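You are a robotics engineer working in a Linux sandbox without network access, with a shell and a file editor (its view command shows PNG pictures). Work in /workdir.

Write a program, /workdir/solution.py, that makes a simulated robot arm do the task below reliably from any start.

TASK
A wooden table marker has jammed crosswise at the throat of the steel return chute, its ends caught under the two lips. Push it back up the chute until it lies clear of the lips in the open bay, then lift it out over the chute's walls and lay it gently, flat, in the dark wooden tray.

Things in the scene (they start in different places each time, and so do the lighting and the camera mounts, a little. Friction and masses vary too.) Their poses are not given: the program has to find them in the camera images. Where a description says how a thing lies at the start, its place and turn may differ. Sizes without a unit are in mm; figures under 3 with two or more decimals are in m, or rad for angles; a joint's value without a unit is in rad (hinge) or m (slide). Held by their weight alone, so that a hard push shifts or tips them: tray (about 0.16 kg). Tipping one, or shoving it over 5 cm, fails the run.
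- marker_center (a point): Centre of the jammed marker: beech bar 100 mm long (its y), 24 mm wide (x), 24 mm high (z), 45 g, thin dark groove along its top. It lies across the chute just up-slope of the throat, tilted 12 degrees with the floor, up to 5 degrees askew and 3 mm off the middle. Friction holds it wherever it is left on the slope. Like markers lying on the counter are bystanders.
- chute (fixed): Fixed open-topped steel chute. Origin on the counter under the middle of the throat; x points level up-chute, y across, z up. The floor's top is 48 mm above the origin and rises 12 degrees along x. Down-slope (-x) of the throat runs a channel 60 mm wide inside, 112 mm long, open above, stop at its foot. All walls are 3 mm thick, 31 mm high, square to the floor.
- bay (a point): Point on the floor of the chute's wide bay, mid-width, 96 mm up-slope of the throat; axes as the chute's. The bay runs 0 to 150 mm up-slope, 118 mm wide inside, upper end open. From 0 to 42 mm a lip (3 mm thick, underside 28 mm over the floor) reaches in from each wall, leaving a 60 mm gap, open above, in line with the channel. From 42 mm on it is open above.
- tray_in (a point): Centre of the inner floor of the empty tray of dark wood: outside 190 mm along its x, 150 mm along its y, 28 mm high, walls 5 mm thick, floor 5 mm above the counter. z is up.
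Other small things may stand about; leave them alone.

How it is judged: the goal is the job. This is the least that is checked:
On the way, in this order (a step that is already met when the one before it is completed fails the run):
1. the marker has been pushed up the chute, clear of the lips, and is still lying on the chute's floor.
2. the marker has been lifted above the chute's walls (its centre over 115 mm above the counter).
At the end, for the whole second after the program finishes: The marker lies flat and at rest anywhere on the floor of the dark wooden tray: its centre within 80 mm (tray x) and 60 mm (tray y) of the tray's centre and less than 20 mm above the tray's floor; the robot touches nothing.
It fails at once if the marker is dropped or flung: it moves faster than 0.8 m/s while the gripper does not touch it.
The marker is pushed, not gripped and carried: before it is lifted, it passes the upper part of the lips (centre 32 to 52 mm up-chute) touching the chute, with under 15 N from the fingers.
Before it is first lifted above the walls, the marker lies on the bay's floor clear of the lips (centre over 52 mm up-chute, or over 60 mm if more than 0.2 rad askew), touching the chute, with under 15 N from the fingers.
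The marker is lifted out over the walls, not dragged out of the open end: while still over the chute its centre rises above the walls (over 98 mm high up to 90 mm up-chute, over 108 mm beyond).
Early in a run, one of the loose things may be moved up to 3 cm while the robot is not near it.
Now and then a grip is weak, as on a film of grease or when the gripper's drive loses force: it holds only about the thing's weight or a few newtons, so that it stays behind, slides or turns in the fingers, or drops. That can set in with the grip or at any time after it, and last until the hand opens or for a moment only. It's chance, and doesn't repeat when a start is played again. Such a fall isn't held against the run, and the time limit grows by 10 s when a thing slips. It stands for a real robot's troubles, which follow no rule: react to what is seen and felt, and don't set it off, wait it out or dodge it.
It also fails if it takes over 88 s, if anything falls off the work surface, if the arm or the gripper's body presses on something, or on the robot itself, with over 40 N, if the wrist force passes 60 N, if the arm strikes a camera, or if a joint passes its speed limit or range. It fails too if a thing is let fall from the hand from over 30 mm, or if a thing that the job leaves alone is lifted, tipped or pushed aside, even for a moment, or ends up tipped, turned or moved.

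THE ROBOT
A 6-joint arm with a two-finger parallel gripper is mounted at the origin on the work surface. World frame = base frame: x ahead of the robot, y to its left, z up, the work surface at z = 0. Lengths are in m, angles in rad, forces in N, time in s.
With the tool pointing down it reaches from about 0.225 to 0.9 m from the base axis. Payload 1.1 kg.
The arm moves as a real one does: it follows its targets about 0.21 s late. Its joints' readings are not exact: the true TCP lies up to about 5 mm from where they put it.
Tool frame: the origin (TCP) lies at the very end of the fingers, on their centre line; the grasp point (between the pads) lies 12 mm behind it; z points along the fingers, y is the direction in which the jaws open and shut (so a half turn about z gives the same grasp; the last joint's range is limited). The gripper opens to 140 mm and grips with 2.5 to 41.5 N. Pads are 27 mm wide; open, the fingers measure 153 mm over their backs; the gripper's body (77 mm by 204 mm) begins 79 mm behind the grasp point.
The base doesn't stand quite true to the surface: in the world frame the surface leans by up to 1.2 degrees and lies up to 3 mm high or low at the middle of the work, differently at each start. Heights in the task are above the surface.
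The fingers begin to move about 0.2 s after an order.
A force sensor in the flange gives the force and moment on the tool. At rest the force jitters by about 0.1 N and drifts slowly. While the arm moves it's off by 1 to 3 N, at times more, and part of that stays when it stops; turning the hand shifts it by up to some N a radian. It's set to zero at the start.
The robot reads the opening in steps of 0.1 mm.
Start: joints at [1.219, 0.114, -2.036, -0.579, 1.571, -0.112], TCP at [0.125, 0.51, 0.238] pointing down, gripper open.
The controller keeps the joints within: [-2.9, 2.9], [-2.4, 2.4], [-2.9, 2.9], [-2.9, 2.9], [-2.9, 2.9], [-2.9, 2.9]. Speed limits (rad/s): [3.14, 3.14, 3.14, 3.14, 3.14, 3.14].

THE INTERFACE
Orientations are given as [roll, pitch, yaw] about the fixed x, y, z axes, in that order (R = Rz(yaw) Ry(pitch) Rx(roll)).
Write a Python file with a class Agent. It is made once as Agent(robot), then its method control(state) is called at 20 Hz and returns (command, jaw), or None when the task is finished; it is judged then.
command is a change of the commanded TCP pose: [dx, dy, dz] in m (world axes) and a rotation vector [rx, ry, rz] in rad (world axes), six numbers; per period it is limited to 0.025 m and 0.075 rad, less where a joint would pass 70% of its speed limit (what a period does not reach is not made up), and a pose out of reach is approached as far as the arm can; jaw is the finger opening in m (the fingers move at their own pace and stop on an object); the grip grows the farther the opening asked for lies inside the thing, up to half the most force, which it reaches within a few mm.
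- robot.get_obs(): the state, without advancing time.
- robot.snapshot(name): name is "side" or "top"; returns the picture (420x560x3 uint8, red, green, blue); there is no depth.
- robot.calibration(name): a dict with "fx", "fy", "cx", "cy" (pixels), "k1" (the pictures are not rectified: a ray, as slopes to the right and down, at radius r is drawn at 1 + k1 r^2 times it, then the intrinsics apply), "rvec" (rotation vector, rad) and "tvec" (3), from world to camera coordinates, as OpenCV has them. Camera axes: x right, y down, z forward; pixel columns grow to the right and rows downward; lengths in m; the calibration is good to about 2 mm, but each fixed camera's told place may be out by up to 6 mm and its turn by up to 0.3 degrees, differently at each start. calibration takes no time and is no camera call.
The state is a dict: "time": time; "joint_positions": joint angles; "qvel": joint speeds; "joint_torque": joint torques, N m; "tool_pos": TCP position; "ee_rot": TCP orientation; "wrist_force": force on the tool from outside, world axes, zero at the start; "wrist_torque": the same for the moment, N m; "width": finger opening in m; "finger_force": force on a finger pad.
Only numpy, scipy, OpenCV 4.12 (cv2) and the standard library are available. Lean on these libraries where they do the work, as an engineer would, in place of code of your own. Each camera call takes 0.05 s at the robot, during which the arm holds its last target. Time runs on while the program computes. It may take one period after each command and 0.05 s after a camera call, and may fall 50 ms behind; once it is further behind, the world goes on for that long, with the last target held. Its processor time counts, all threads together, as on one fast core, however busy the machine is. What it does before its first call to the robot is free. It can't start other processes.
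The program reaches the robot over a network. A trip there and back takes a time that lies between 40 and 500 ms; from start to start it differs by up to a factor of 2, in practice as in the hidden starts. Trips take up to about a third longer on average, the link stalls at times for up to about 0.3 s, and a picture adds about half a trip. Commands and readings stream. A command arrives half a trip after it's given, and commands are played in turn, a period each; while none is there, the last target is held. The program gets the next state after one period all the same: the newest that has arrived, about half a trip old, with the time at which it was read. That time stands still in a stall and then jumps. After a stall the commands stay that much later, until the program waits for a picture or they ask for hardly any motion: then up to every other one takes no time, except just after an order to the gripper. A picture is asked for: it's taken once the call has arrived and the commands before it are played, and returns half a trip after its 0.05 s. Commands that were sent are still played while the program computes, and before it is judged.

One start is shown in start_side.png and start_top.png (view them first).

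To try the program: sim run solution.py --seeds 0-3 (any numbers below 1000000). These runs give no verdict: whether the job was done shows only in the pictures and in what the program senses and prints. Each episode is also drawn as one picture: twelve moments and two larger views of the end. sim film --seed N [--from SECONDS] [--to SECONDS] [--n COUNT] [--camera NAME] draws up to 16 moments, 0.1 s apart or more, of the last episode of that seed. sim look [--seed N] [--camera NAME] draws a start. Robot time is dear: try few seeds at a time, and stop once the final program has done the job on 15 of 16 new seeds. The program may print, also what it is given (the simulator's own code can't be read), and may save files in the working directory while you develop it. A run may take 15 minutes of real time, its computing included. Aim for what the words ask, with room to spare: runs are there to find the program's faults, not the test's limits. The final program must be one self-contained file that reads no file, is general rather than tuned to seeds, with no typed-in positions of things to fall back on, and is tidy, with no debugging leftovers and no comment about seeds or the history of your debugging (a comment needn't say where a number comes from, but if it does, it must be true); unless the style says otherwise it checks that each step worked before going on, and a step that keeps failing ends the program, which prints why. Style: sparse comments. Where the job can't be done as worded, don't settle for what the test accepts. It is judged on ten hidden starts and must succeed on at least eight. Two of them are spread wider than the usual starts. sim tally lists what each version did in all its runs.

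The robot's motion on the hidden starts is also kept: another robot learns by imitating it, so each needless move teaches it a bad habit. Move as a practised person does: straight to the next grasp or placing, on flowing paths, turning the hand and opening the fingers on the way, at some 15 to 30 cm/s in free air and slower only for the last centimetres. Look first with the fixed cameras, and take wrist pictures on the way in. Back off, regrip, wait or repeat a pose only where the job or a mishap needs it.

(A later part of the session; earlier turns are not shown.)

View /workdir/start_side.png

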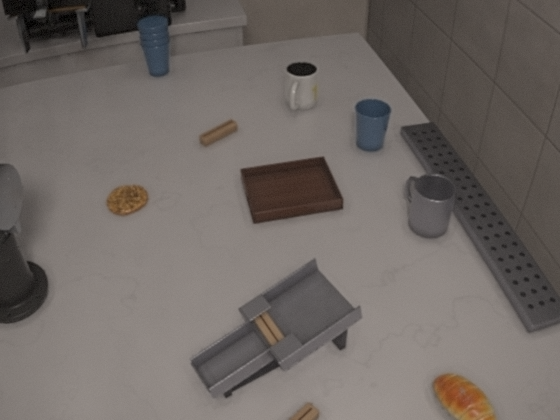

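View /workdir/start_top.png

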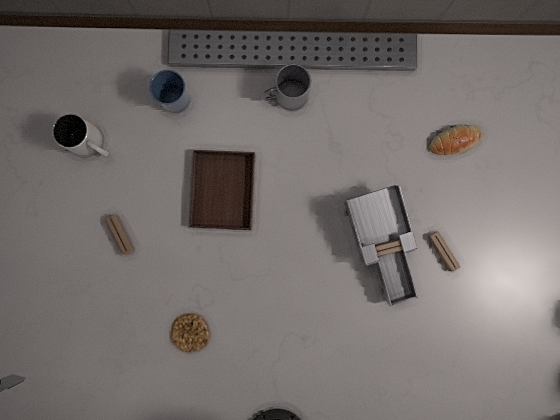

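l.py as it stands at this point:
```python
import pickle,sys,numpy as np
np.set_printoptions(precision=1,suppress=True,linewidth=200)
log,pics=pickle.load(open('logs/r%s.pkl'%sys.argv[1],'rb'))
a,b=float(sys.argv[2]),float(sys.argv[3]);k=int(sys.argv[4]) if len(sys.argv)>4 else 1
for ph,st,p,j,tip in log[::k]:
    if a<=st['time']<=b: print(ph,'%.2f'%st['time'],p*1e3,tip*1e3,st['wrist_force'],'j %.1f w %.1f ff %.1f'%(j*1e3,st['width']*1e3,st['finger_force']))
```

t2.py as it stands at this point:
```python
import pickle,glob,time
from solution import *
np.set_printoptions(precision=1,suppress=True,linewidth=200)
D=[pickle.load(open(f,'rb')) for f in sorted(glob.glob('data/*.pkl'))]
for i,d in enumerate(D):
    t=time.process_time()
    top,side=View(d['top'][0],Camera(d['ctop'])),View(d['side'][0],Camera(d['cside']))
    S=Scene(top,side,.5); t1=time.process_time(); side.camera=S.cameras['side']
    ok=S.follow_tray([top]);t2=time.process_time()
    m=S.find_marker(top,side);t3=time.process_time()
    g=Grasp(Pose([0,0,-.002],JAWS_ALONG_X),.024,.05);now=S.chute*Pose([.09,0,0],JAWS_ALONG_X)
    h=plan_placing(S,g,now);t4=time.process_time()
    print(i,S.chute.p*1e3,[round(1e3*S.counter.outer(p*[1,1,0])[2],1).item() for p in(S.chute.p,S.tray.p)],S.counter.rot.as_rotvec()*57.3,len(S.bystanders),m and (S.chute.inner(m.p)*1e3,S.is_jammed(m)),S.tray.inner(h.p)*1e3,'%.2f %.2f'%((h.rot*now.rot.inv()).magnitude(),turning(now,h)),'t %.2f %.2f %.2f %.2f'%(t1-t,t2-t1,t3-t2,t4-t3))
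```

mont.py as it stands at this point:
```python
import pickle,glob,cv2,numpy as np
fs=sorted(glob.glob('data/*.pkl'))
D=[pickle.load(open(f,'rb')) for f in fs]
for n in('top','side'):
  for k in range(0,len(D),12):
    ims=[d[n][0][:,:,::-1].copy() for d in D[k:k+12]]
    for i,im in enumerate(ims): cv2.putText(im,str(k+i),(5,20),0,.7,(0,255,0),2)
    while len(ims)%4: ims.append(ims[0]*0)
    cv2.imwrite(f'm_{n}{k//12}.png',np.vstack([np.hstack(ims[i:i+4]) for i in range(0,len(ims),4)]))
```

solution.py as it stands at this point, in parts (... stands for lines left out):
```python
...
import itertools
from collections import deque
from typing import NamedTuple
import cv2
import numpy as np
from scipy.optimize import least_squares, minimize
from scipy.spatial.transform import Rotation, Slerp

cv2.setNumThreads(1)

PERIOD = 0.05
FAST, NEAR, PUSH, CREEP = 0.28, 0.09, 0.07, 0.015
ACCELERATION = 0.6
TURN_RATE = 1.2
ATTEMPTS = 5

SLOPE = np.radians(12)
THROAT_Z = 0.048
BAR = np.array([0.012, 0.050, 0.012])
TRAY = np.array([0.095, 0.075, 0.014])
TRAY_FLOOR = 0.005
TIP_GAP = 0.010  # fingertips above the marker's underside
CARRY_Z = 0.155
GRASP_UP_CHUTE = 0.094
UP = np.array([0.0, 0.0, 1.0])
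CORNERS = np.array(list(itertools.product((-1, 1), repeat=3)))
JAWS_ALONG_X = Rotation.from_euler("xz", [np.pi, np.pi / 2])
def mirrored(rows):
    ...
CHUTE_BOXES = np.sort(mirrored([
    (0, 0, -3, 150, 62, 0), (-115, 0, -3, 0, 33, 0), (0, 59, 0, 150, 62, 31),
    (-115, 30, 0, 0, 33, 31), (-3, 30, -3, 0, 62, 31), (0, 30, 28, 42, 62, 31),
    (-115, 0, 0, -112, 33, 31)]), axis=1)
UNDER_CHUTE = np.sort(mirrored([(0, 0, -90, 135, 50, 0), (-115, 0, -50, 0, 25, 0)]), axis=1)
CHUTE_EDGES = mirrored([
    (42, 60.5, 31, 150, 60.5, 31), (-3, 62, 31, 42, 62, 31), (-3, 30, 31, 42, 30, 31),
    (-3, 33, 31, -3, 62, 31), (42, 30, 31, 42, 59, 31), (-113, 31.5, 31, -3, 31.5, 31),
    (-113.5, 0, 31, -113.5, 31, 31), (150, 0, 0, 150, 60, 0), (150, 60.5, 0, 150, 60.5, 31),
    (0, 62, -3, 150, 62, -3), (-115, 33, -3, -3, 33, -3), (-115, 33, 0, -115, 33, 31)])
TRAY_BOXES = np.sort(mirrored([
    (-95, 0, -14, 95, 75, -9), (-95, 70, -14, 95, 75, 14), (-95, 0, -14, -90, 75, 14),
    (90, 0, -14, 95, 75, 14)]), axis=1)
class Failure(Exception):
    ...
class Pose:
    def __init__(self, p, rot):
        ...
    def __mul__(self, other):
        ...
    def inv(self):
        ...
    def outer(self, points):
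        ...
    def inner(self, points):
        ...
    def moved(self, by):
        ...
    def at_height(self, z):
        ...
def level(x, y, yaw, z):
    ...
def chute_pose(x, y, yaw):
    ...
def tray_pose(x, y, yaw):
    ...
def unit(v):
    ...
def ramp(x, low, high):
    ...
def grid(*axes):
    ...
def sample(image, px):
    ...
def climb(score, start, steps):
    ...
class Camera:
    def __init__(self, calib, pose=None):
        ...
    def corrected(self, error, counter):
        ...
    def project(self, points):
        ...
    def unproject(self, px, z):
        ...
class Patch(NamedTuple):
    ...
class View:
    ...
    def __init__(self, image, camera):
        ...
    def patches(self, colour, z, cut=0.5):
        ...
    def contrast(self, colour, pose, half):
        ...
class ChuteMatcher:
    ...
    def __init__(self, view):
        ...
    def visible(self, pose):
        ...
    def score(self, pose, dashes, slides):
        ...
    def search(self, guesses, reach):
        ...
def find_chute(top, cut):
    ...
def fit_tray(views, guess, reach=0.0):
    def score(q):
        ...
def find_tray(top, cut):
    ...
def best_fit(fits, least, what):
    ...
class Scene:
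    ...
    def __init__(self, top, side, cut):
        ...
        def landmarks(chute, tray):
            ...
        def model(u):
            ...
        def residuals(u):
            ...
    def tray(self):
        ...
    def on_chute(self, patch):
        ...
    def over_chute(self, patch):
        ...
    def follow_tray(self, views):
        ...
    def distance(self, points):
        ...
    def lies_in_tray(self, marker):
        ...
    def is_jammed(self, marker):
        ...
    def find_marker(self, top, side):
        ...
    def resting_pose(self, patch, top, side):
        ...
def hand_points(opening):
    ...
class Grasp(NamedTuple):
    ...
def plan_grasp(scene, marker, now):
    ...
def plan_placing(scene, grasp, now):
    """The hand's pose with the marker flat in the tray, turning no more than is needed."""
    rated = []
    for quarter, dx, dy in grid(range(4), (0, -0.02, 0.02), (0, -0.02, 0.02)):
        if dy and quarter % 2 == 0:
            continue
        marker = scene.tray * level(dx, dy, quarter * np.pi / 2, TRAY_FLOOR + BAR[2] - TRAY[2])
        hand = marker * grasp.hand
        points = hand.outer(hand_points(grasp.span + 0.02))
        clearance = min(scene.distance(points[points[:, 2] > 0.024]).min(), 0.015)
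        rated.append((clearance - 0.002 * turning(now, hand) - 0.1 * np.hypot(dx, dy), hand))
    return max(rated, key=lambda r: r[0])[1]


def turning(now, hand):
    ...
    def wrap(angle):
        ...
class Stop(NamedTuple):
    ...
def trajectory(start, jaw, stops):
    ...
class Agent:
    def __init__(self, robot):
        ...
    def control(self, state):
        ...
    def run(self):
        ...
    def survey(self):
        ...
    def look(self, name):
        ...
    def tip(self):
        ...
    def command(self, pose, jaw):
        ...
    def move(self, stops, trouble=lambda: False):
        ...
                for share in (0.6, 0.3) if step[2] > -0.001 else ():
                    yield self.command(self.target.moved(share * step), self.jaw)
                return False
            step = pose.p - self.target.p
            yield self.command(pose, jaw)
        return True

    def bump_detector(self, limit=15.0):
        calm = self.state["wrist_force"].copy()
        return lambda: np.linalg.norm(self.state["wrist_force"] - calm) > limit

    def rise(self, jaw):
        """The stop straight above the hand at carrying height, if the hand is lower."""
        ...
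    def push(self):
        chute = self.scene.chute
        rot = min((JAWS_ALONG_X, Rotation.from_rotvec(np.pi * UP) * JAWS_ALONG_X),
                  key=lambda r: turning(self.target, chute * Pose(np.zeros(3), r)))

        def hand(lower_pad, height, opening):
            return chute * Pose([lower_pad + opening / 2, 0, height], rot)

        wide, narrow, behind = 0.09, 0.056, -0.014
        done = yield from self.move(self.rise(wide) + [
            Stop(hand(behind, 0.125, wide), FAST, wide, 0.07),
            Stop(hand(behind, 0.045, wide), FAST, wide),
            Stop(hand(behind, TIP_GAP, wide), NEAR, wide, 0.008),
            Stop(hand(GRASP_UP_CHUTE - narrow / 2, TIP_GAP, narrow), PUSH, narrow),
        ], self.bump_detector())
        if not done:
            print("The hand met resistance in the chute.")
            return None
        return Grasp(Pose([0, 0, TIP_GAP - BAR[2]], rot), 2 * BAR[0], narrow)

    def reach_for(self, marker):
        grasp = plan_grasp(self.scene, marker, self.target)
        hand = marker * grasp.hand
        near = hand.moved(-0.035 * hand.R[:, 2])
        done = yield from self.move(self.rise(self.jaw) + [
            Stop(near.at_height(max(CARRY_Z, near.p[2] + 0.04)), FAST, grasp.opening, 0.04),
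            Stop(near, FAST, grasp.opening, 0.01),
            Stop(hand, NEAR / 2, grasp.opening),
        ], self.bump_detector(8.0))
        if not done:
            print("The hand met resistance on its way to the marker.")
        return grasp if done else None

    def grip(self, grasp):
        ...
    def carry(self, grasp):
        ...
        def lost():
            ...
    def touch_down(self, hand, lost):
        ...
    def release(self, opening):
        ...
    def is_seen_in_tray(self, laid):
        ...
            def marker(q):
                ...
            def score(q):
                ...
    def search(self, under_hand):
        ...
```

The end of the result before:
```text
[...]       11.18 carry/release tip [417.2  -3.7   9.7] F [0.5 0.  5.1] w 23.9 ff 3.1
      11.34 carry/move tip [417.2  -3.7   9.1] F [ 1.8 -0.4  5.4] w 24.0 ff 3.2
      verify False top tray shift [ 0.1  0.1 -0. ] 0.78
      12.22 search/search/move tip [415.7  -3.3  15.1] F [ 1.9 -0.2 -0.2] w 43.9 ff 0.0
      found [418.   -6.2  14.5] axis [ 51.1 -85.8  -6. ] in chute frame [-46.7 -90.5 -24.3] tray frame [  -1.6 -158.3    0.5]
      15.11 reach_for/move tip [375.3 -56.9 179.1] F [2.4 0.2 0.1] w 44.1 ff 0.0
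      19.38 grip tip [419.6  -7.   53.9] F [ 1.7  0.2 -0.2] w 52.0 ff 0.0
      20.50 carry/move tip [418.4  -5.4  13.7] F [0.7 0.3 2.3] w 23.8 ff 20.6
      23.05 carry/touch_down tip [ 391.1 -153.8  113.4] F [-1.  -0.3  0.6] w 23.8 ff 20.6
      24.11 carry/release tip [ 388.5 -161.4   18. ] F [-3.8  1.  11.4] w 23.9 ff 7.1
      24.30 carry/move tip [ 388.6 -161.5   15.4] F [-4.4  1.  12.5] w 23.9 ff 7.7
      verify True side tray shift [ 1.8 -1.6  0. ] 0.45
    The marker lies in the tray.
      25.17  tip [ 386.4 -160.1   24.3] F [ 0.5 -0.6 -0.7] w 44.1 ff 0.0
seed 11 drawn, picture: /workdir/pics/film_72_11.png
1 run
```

```bash
cd /workdir; for s in 24 25 26 27 33 34 35 36 43 44 45 46 47 48 49 50 51 52; do sim look --seed $s --camera top; done > looks.txt; python3 - <<'E'
import re,cv2,pickle,glob,numpy as np
D=[pickle.load(open(f,'rb'))['top'][0][:,:,::-1].astype(float) for f in sorted(glob.glob('data/*.pkl'))]
print(open('looks.txt').read()[:200])
for f in re.findall(r'/workdir/\S+png',open('looks.txt').read()):
    im=cv2.resize(cv2.imread(f),(560,420)).astype(float); print(f,np.argmin([abs(im-d).mean() for d in D]))
E
```

```text
picture: /workdir/pics/look_1.png
picture: /workdir/pics/look_2.png
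picture: /workdir/pics/look_3.png
picture: /workdir/pics/look_4.png
picture: /workdir/pics/look_5.png
picture: /workdir/pics/look_6.
/workdir/pics/look_1.png 26
/workdir/pics/look_2.png 25
/workdir/pics/look_3.png 24
/workdir/pics/look_4.png 27
/workdir/pics/look_5.png 34
/workdir/pics/look_6.png 32
/workdir/pics/look_7.png 35
/workdir/pics/look_8.png 37
/workdir/pics/look_9.png 43
/workdir/pics/look_10.png 44
/workdir/pics/look_11.png 45
/workdir/pics/look_12.png 46
/workdir/pics/look_13.png 47
/workdir/pics/look_14.png 48
/workdir/pics/look_15.png 49
/workdir/pics/look_16.png 50
/workdir/pics/look_17.png 51
/workdir/pics/look_18.png 52
```

```bash
cd /workdir; cat solution.py devtail.py > dev.py; for s in 35 44 47 51; do sim run dev.py --seeds $s | cut -c1-170 & done; wait
```

```text
seed 51: ran (13.56 s, 0.15 s of it while the program computed)
  peaks (forces smoothed over 0.04 s; joint_speed as a share of its limit): {'wrist_N': 6.75, 'joint_speed': 0.27}
  printed:
    id 567016545 chute [ 432.  -107.1   48. ] tray [494.3  44.1   6.6] dz [-0.8, -1.2]
      0.00 push/move tip [124.2 508.8 239.5] F [0. 0. 0.] w 139.7 ff 0.0
      5.88 grip tip [ 472.9 -114.6   69.4] F [-0.4  0.1 -0.7] w 84.1 ff 0.0
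      6.91 carry/move tip [ 520.3 -122.9   78. ] F [-0.4  0.3 -0.5] w 23.9 ff 20.7 TRAY MOVED [ 24.  -17.4  -0.1]
      8.89 carry/touch_down tip [520.9  22.8 100.3] F [ 1.  -0.4  0.7] w 23.9 ff 20.7
      10.09 carry/release tip [518.8  27.4  14.6] F [-2.4  0.1  5.1] w 24.0 ff 2.8
      10.22 carry/move tip [518.8  27.3  13.8] F [-3.1  0.1  6.2] w 24.0 ff 3.4
      verify True side tray shift [-2.2  0.1  0.7] 0.48
    The marker lies in the tray.
      11.19  tip [517.4  27.4  23.9] F [ 0.   0.1 -0.5] w 43.9 ff 0.0
seed 51 drawn, picture: /workdir/pics/film_75_51.png
1 run
seed 35: ran (13.08 s, 0.09 s of it while the program computed)
  peaks (forces smoothed over 0.04 s; joint_speed as a share of its limit): {'wrist_N': 9.11, 'joint_speed': 0.4}
  printed:
    id 514820547 chute [ 411.9 -149.5   48. ] tray [512.3  51.9  11.8] dz [-0.8, -1.0]
      0.00 push/move tip [124.3 509.  238.9] F [0. 0. 0.] w 139.7 ff 0.0
      5.78 grip tip [ 454.3 -135.8   69.8] F [-1.6  0.  -0.1] w 82.4 ff 0.2
      6.72 carry/move tip [ 497.3 -121.4   78. ] F [-0.2  0.1 -0.2] w 23.9 ff 20.8 TRAY MOVED [19.9 -5.6 -0. ]
      8.77 carry/touch_down tip [533.5  44.1  93.5] F [1.1 0.  0. ] w 23.9 ff 6.1
      9.81 carry/release tip [532.9  46.9  16.2] F [-2.9 -0.2  7.3] w 24.0 ff 4.2
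      10.07 carry/move tip [532.9  46.9  14. ] F [-3.3 -0.   7.3] w 24.0 ff 4.6
      verify True side tray shift [-1.7 -0.5  0.4] 0.54
    The marker lies in the tray.
      10.93  tip [531.1  47.   30.6] F [ 1.7  0.3 -0.5] w 44.1 ff 0.0
seed 35 drawn, picture: /workdir/pics/film_76_35.png
1 run
seed 44: ran (13.26 s, 0.2 s of it while the program computed)
  peaks (forces smoothed over 0.04 s; joint_speed as a share of its limit): {'wrist_N': 5.75, 'joint_speed': 0.36}
  printed:
    id 500958899 chute [438.8 243.7  48. ] tray [ 515.7 -215.7  175.1] dz [-4.4, 2.5]
      0.00 push/move tip [124.9 505.7 246.2] F [0. 0. 0.] w 139.7 ff 0.0
      4.76 grip tip [480.6 258.8  69.5] F [-3.8 -0.2  0.3] w 82.5 ff 0.3
      5.79 carry/move tip [523.9 273.6  78.4] F [-3.7 -0.3  0.4] w 23.9 ff 20.8 TRAY MOVED [-7.1 22.   0.2]
      8.92 carry/touch_down tip [ 511.3 -189.9   97.7] F [-0.6 -0.5 -0.3] w 23.9 ff 20.7
      9.97 carry/release tip [ 509.2 -193.3   16. ] F [-3.4  0.3  5. ] w 24.0 ff 3.2
      10.11 carry/move tip [ 509.2 -193.4   14.6] F [-2.8 -0.   5.7] w 24.0 ff 3.4
      verify True side tray shift [-1.2  0.4  0.5] 0.66
    The marker lies in the tray.
      11.01  tip [ 507.6 -192.6   29.7] F [-0.6 -0.6 -0. ] w 43.9 ff 0.0
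seed 44 drawn, picture: /workdir/pics/film_73_44.png
1 run
seed 47: ran (14.17 s, 0.13 s of it while the program computed)
  peaks (forces smoothed over 0.04 s; joint_speed as a share of its limit): {'wrist_N': 8.72, 'joint_speed': 0.43}
  printed:
    id 830412333 chute [588.8 164.   48. ] tray [646.9 -54.8  10.4] dz [-1.5, -0.6]
      0.00 push/move tip [124.6 508.3 240.7] F [0. 0. 0.] w 139.7 ff 0.0
      5.52 grip tip [627.2 153.8  69.4] F [ 0.7  0.5 -0.4] w 85.4 ff 0.0
      6.58 carry/move tip [675.  139.4  78.3] F [-0.2  0.6 -0.6] w 23.9 ff 20.7 TRAY MOVED [17.1 12.4 -0.4]
      8.71 carry/touch_down tip [667.1 -35.4 110.7] F [ 1.3 -0.  -0.8] w 23.9 ff 20.7
      9.91 carry/release tip [664.7 -41.8  15.7] F [-3.   0.4  6.3] w 24.0 ff 4.1
      10.07 carry/move tip [664.8 -41.9  14.8] F [-3.4  0.2  6.7] w 24.0 ff 4.4
      verify True top tray shift [0.8 0.1 0.7] 0.67
    The marker lies in the tray.
      10.96  tip [664.  -41.8  20.7] F [ 1.   0.8 -0.3] w 43.9 ff 0.0
seed 47 drawn, picture: /workdir/pics/film_74_47.png
1 run
```

View /workdir/pics/film_74_47.png

```bash
cd /workdir; sim film --seed 51 --from 4.6 --to 10.6 --n 16 --camera side; python3 l.py 567016545 3.5 7.2 2
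```

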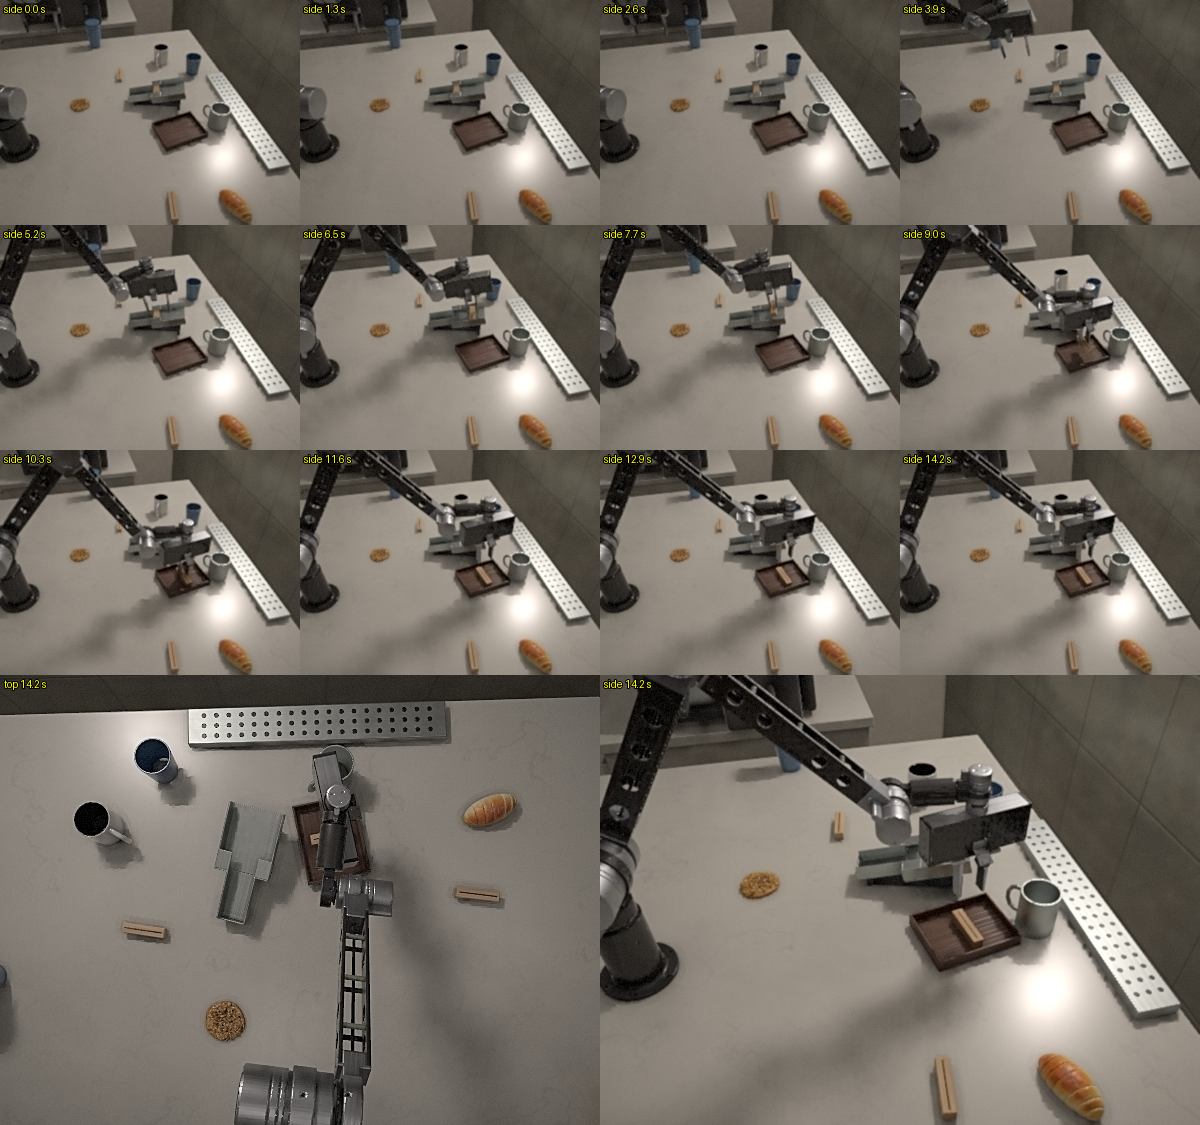

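```text
picture: /workdir/pics/part_0_51.png
push/move 3.53 [365.6  31.9 191. ] [266.8 230.4 212.2] [-0.7  0.5 -0.5] j 101.3 w 117.6 ff 0.0
push/move 3.59 [378.1   7.  188.4] [273.2 217.6 210.9] [-1.1  0.2  0.1] j 99.3 w 116.4 ff 0.0
push/move 3.67 [390.7 -17.9 185.9] [282.9 198.8 209. ] [ 0.3 -0.   0.6] j 97.3 w 115.1 ff 0.0
push/move 3.83 [403.3 -42.8 183.3] [299.5 165.7 205.5] [-1.3  0.9  0.7] j 95.2 w 112.2 ff 0.0
push/move 3.92 [415.4 -65.8 178.9] [311.1 143.2 203.7] [-0.4  0.3  0.8] j 93.2 w 110.7 ff 0.0
push/move 3.96 [426.1 -84.1 169.5] [315.1 135.4 203. ] [ 0.1  0.7 -0.3] j 91.2 w 110.0 ff 0.0
push/move 4.06 [435.4 -97.6 155.1] [327.4 111.4 200.6] [0.2 1.1 0.2] j 90.0 w 108.0 ff 0.0
push/move 4.10 [ 443.1 -106.2  136.5] [332.5 101.3 199.6] [0.6 1.2 0.2] j 90.0 w 107.1 ff 0.0
push/move 4.20 [ 448.3 -109.8  118.2] [345.   76.7 197.1] [0.5 0.5 1.7] j 90.0 w 105.1 ff 0.0
push/move 4.44 [ 451.6 -110.8  103.2] [374.   17.  190.1] [-0.9  0.3  1.5] j 90.0 w 100.4 ff 0.0
push/move 4.54 [ 453.7 -111.2   93.3] [386.5  -7.8 187.7] [-0.6  0.3  1.2] j 90.0 w 98.4 ff 0.0
push/move 4.63 [ 455.6 -111.5   84.5] [397.9 -30.3 185.3] [-1.2  1.3  0.7] j 90.0 w 96.5 ff 0.0
push/move 4.73 [ 457.4 -111.8   75.7] [410.1 -53.3 181.1] [-1.1  0.   1.1] j 90.0 w 94.6 ff 0.0
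push/move 4.84 [ 459.9 -112.3   67.9] [422.  -74.5 172.4] [-1.2  1.2  0.8] j 90.0 w 92.3 ff 0.0
push/move 4.94 [ 464.9 -113.2   65.6] [431.7 -89.6 159.7] [-0.5  0.4  0.9] j 87.3 w 90.6 ff 0.0
push/move 5.00 [ 471.3 -114.5   66.7] [436.5 -96.3 150.5] [ 0.5  0.4 -0.1] j 83.5 w 90.1 ff 0.0
push/move 5.10 [ 478.1 -115.7   68.2] [ 443.  -103.9  133.1] [1.4 0.9 0.5] j 79.7 w 90.0 ff 0.0
push/move 5.19 [ 484.8 -117.    69.6] [ 447.  -107.4  117.9] [-0.1 -0.4  1. ] j 76.0 w 90.0 ff 0.0
push/move 5.29 [ 491.5 -118.2   71.1] [ 450.1 -109.3  104.5] [-0.1  0.3  0.9] j 72.2 w 90.0 ff 0.0
push/move 5.33 [ 498.3 -119.5   72.5] [ 451.2 -109.8   99.9] [-0.3  0.1  0.4] j 68.4 w 90.0 ff 0.0
push/move 5.43 [ 505.  -120.8   74. ] [ 453.5 -110.7   90.1] [-0.4  0.5  1. ] j 64.6 w 90.0 ff 0.0
push/move 5.64 [ 511.7 -122.    75.5] [ 458.4 -112.4   73. ] [-1.3 -0.   0.1] j 60.8 w 90.0 ff 0.0
push/move 5.72 [ 518.1 -123.2   76.8] [ 461.9 -113.    69.8] [-1.   0.8  0.2] j 57.2 w 89.6 ff 0.0
push/move 5.83 [ 520.4 -123.6   77.3] [ 469.6 -114.1   69.3] [-0.3  0.  -0.6] j 56.0 w 85.8 ff 0.0
grip 5.93 [ 520.4 -123.6   77.3] [ 476.1 -115.1   69.8] [-1.5 -0.3  0. ] j 16.0 w 82.2 ff 0.2
carry/move 6.91 [ 520.4 -123.6   78.2] [ 520.3 -122.9   78. ] [-0.4  0.3 -0.5] j 16.0 w 23.9 ff 20.7
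carry/move 7.01 [ 520.4 -123.6   84.1] [ 520.4 -122.9   78. ] [-1.5  0.8  0.7] j 16.0 w 23.9 ff 20.7
carry/move 7.08 [ 520.4 -123.6   95.3] [ 520.4 -122.9   78. ] [-1.9  0.7  1.1] j 16.0 w 23.9 ff 20.7
carry/move 7.18 [ 520.4 -123.6  109.8] [ 520.4 -122.9   78. ] [-2.1  0.8  1.4] j 16.0 w 23.9 ff 20.7
```

View /workdir/pics/part_0_51.png

```bash
cd /workdir; python3 - <<'E'
s=open('solution.py').read()
def rep(a,b):
    global s
    assert s.count(a)==1,a
    s=s.replace(a,b)
rep('''turning no more than is needed."""
''','''turning no more than is needed."""
    # Aiming short of the centre keeps the gripper's body from overhanging things behind the tray.
    aim = scene.tray.p[:2] - 0.02 * unit(scene.tray.p[:2])
''')
rep('''        rated.append((clearance - 0.002 * turning(now, hand) - 0.1 * np.hypot(dx, dy), hand))
''','''        cost = 0.003 * turning(now, hand) + 0.1 * np.linalg.norm(marker.p[:2] - aim)
        rated.append((clearance - cost, hand))
''')
rep('def bump_detector(self, limit=15.0):','def bump_detector(self):')
rep('calm) > limit','calm) > BUMP')
rep('self.bump_detector(8.0)','self.bump_detector()')
rep('ATTEMPTS = 5','BUMP = 13.0\nATTEMPTS = 5')
open('solution.py','w').write(s)
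E
python3 t2.py | awk '{print $1,$(NF-9),$(NF-8),$(NF-7),$(NF-6)}' | tr '\n' ';'; echo; sed -n '/^class Agent/,$p' solution.py; awk 'length>100' solution.py
```

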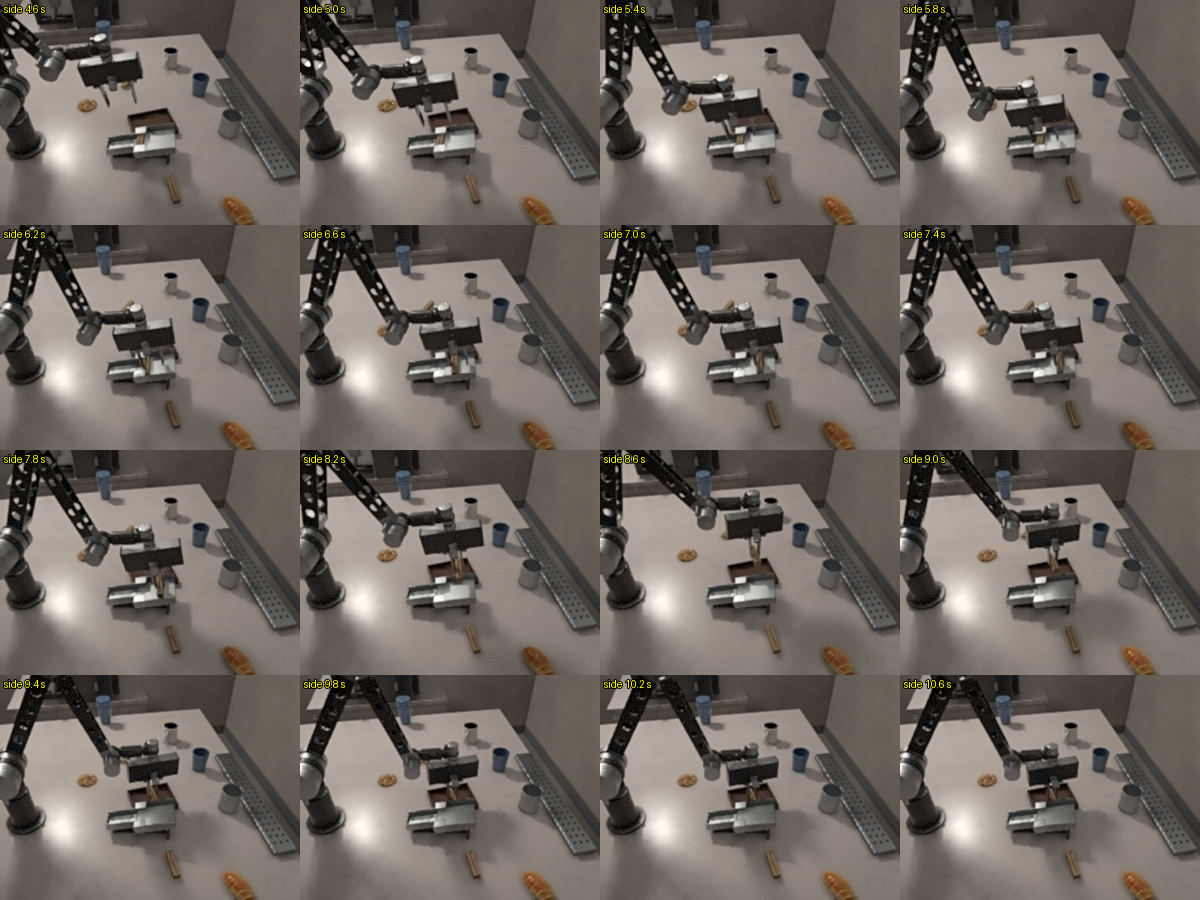

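```text
0 [-20. 0. 1.] 0.50;1 [20. 0. 1.] 0.22;2 [20. 0. 1.] 0.32;3 [20. 0. 1.] 0.42;4 [20. -0. 1.] 0.25;5 [20. -0. 1.] 0.22;6 [-20. -0. 1.] 0.41;7 [20. -0. 1.] 0.21;8 [-20. 0. 1.] 0.21;9 [20. -0. 1.] 0.33;10 [-20. 0. 1.] 0.46;11 [20. -0. 1.] 0.27;12 [20. -0. 1.] 0.21;13 [20. 0. 1.] 0.23;14 [-20. 0. 1.] 0.26;15 [20. -0. 1.] 0.32;16 [-20. 0. 1.] 0.34;17 [-20. -0. 1.] 0.26;18 [-20. -0. 1.] 0.39;19 [-20. -0. 1.] 0.38;20 [-20. 0. 1.] 0.32;21 [-20. -0. 1.] 0.22;22 [20. -0. 1.] 0.23;23 [20. 0. 1.] 0.25;24 [20. -0. 1.] 0.39;25 [-20. -0. 1.] 0.32;26 [20. -0. 1.] 0.28;27 [20. 0. 1.] 0.21;28 [20. 0. 1.] 0.23;29 [20. 0. 1.] 0.33;30 [20. 0. 1.] 0.25;31 [-20. -0. 1.] 0.59;32 [-20. -0. 1.] 0.23;33 [-20. 0. 1.] 0.29;34 [-20. -0. 1.] 0.28;35 [-20. -0. 1.] 0.23;36 [20. 0. 1.] 0.41;37 [-20. -0. 1.] 0.34;38 [20. 0. 1.] 0.21;39 [-20. 0. 1.] 0.23;40 [20. -0. 1.] 0.30;41 [-20. -0. 1.] 0.27;42 [-20. -0. 1.] 0.21;43 [20. 0. 1.] 0.41;44 [20. 0. 1.] 0.47;45 [-20. -0. 1.] 0.26;46 [0. 0. 1.] 0.22;47 [-20. 0. 1.] 0.51;48 [-20. -0. 1.] 0.24;49 [-20. -0. 1.] 0.28;50 [-20. -0. 1.] 0.37;51 [-20. -0. 1.] 0.37;52 [20. -0. 1.] 0.23;53 [-20. -0. 1.] 0.30;54 [20. -0. 1.] 0.33;55 [-20. -0. 1.] 0.45;
class Agent:
    def __init__(self, robot):
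        self.robot = robot
        self.job = self.run()

    def control(self, state):
        self.state = state
        try:
            return next(self.job, None)
        except Failure as why:
            print(f"Stopped: {why}.")
            return None

    def run(self):
        self.jaw = self.state["width"]
        self.scene = scene = self.survey()
        self.target = scene.counter.inv() * Pose(
            self.state["tool_pos"], Rotation.from_euler("xyz", self.state["ee_rot"]))
        self.trail = deque([self.target.p], maxlen=60)
        marker = None
        for _ in range(ATTEMPTS):
            if marker is None or scene.is_jammed(marker):
                grasp = yield from self.push()
            else:
                grasp = yield from self.reach_for(marker)
            held = grasp and (yield from self.grip(grasp))
            laid = held and (yield from self.carry(grasp))
            if laid and self.is_seen_in_tray(laid):
                break
            marker = yield from self.search(under_hand=laid or not held)
            if scene.lies_in_tray(marker):
                break
        else:
            raise Failure(f"the marker is not in the tray after {ATTEMPTS} attempts")
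        print("The marker lies in the tray.")

    def survey(self):
        """Looks with both cameras, and again with other colour thresholds if that fails."""
        for cut in (0.5, 0.2, 0.9):
            top, side = (View(self.robot.snapshot(name), Camera(self.robot.calibration(name)))
                         for name in ("top", "side"))
            try:
                return Scene(top, side, cut)
            except Failure as why:
                failure = why
        raise failure

    def look(self, name):
        return View(self.robot.snapshot(name), self.scene.cameras[name])

    @property
    def tip(self):
        return self.scene.counter.inner(self.state["tool_pos"])

    def command(self, pose, jaw):
        if np.linalg.norm(np.array(self.trail) - self.tip, axis=1).min() > 0.04:
            raise Failure("the arm does not follow its path")
        self.trail.append(pose.p)
        world = self.scene.counter.R
        change = np.r_[world @ (pose.p - self.target.p),
                       world @ (pose.rot * self.target.rot.inv()).as_rotvec()]
        self.target, self.jaw = pose, float(jaw)
        return change, self.jaw

    def move(self, stops, trouble=lambda: False):
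        """Follows the stops; brakes and returns False as soon as there is trouble."""
        step = np.zeros(3)
        for pose, jaw in trajectory(self.target, self.jaw, stops):
            if trouble():
                for share in (0.6, 0.3) if step[2] > -0.001 else ():
                    yield self.command(self.target.moved(share * step), self.jaw)
                return False
            step = pose.p - self.target.p
            yield self.command(pose, jaw)
        return True

    def bump_detector(self):
        calm = self.state["wrist_force"].copy()
        return lambda: np.linalg.norm(self.state["wrist_force"] - calm) > BUMP

    def rise(self, jaw):
        """The stop straight above the hand at carrying height, if the hand is lower."""
        if self.target.p[2] > CARRY_Z - 0.01:
            return []
        return [Stop(self.target.at_height(CARRY_Z), FAST, jaw, 0.03)]

    def push(self):
        chute = self.scene.chute
        rot = min((JAWS_ALONG_X, Rotation.from_rotvec(np.pi * UP) * JAWS_ALONG_X),
                  key=lambda r: turning(self.target, chute * Pose(np.zeros(3), r)))

        def hand(lower_pad, height, opening):
            return chute * Pose([lower_pad + opening / 2, 0, height], rot)

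        wide, narrow, behind = 0.09, 0.056, -0.014
        done = yield from self.move(self.rise(wide) + [
            Stop(hand(behind, 0.125, wide), FAST, wide, 0.07),
            Stop(hand(behind, 0.045, wide), FAST, wide),
            Stop(hand(behind, TIP_GAP, wide), NEAR, wide, 0.008),
            Stop(hand(GRASP_UP_CHUTE - narrow / 2, TIP_GAP, narrow), PUSH, narrow),
        ], self.bump_detector())
        if not done:
            print("The hand met resistance in the chute.")
            return None
        return Grasp(Pose([0, 0, TIP_GAP - BAR[2]], rot), 2 * BAR[0], narrow)

    def reach_for(self, marker):
        grasp = plan_grasp(self.scene, marker, self.target)
        hand = marker * grasp.hand
        near = hand.moved(-0.035 * hand.R[:, 2])
        done = yield from self.move(self.rise(self.jaw) + [
            Stop(near.at_height(max(CARRY_Z, near.p[2] + 0.04)), FAST, grasp.opening, 0.04),
            Stop(near, FAST, grasp.opening, 0.01),
            Stop(hand, NEAR / 2, grasp.opening),
        ], self.bump_detector())
        if not done:
            print("The hand met resistance on its way to the marker.")
        return grasp if done else None

    def grip(self, grasp):
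        """Closes the jaws and looks at the tray meanwhile. After the push, the marker's width
        between the pads also shows that it has come square into the bay, clear of the lips."""
        yield self.command(self.target, grasp.span - 0.008)
        top = self.look("top")
        if not (self.scene.follow_tray([top]) or self.scene.follow_tray([top, self.look("side")])):
            raise Failure("the tray is no longer to be seen")
        for _ in range(30):
            if abs(self.state["width"] - grasp.span) < 0.003 and self.state["finger_force"] > 8:
                return True
            yield self.command(self.target, self.jaw)
        print("The fingers have no firm hold of the marker.")
        yield from self.release(grasp.opening)
        return False

    def carry(self, grasp):
        """Takes the marker to the tray and lays it down; returns its pose there, or None."""
        # Asking for just the measured width leaves a grip of a few newtons.
        firm, light = self.jaw, self.state["width"]
        hand = plan_placing(self.scene, grasp, self.target)
        height = max(CARRY_Z, self.target.p[2] + 0.05)

        def lost():
            return self.state["width"] < light - 0.003

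        arrived = yield from self.move([
            Stop(self.target.moved(0.02 * UP), 0.12, firm),
            Stop(self.target.at_height(height), FAST, firm, 0.04),
            Stop(hand.at_height(CARRY_Z), FAST, firm, 0.075),
            Stop(hand.moved(0.035 * UP), FAST, firm),
            Stop(hand.moved(0.02 * UP), NEAR, light),
            Stop(hand.moved(0.005 * UP), NEAR, light),
        ], lost)
        if not (arrived and (yield from self.touch_down(hand, lost))):
            print("The marker slipped out of the fingers.")
            return None
        yield from self.release(grasp.span + 0.02)
        yield from self.move([Stop(self.target.moved(0.1 * UP), FAST, self.jaw)])
        return hand * grasp.hand.inv()

    def touch_down(self, hand, lost):
        """Sinks until the floor is felt. The arm is stiff and its readings late, so the light
        grip is what yields, and the last millimetres never run far ahead of the readings."""
        loads = []
        for _ in range(50):
            if lost():
                return False
            loads.append(self.state["wrist_force"][2])
            height = self.tip[2] - hand.p[2]
            felt = height < 0.008 and min(loads[-2:]) > np.median(loads) + 1.8
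            if felt or height < -0.004:
                break
            lowest = hand.p[2] + np.clip(height - 0.003, -0.006, -0.003)
            z = max(self.target.p[2] - CREEP * PERIOD, lowest)
            yield self.command(hand.at_height(z), self.jaw)
        return True

    def release(self, opening):
        for _ in range(4):
            yield self.command(self.target, opening)

    def is_seen_in_tray(self, laid):
        views = []
        for name in ("side", "top"):
            views.append(self.look(name))

            def marker(q):
                return laid * level(*q, 0)

            def score(q):
                return sum(v.contrast(v.beech, marker(q), BAR) for v in views)

            steps = np.linspace(-0.012, 0.012, 5)
            q, quality = climb(score, max(grid(steps, steps, [0]), key=score), [0.003, 0.003, 0.05])
            if quality > 0.45 and self.scene.lies_in_tray(marker(q)):
                return True
        return False

    def search(self, under_hand):
        """Finds the marker after a mishap, moving the arm out of the picture if it must."""
        here = self.target
        away = 0.5 if self.scene.tray.p[1] > self.scene.chute.p[1] else -0.5
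        for swing in (away, -away) if under_hand else (0, away, -away):
            jaw = max(self.jaw, 0.036)
            stops = self.rise(jaw)
            if swing:
                drawn_in = Pose([*0.33 * unit(here.p[:2]), 0.22], here.rot)
                stops.append(Stop(level(0, 0, swing, 0) * drawn_in, FAST, jaw))
            if stops:
                yield from self.move(stops)
            side, top = self.look("side"), self.look("top")
            self.scene.follow_tray([top, side])
            marker = self.scene.find_marker(top, side)
            if marker:
                return marker
        raise Failure("the marker cannot be made out in the pictures")
            cameras = [top.camera.corrected(e[:6], counter), side.camera.corrected(e[6:12], counter)]
        reach = (patch.length / 2 - 0.01) * np.array([np.cos(patch.heading), np.sin(patch.heading), 0])
```

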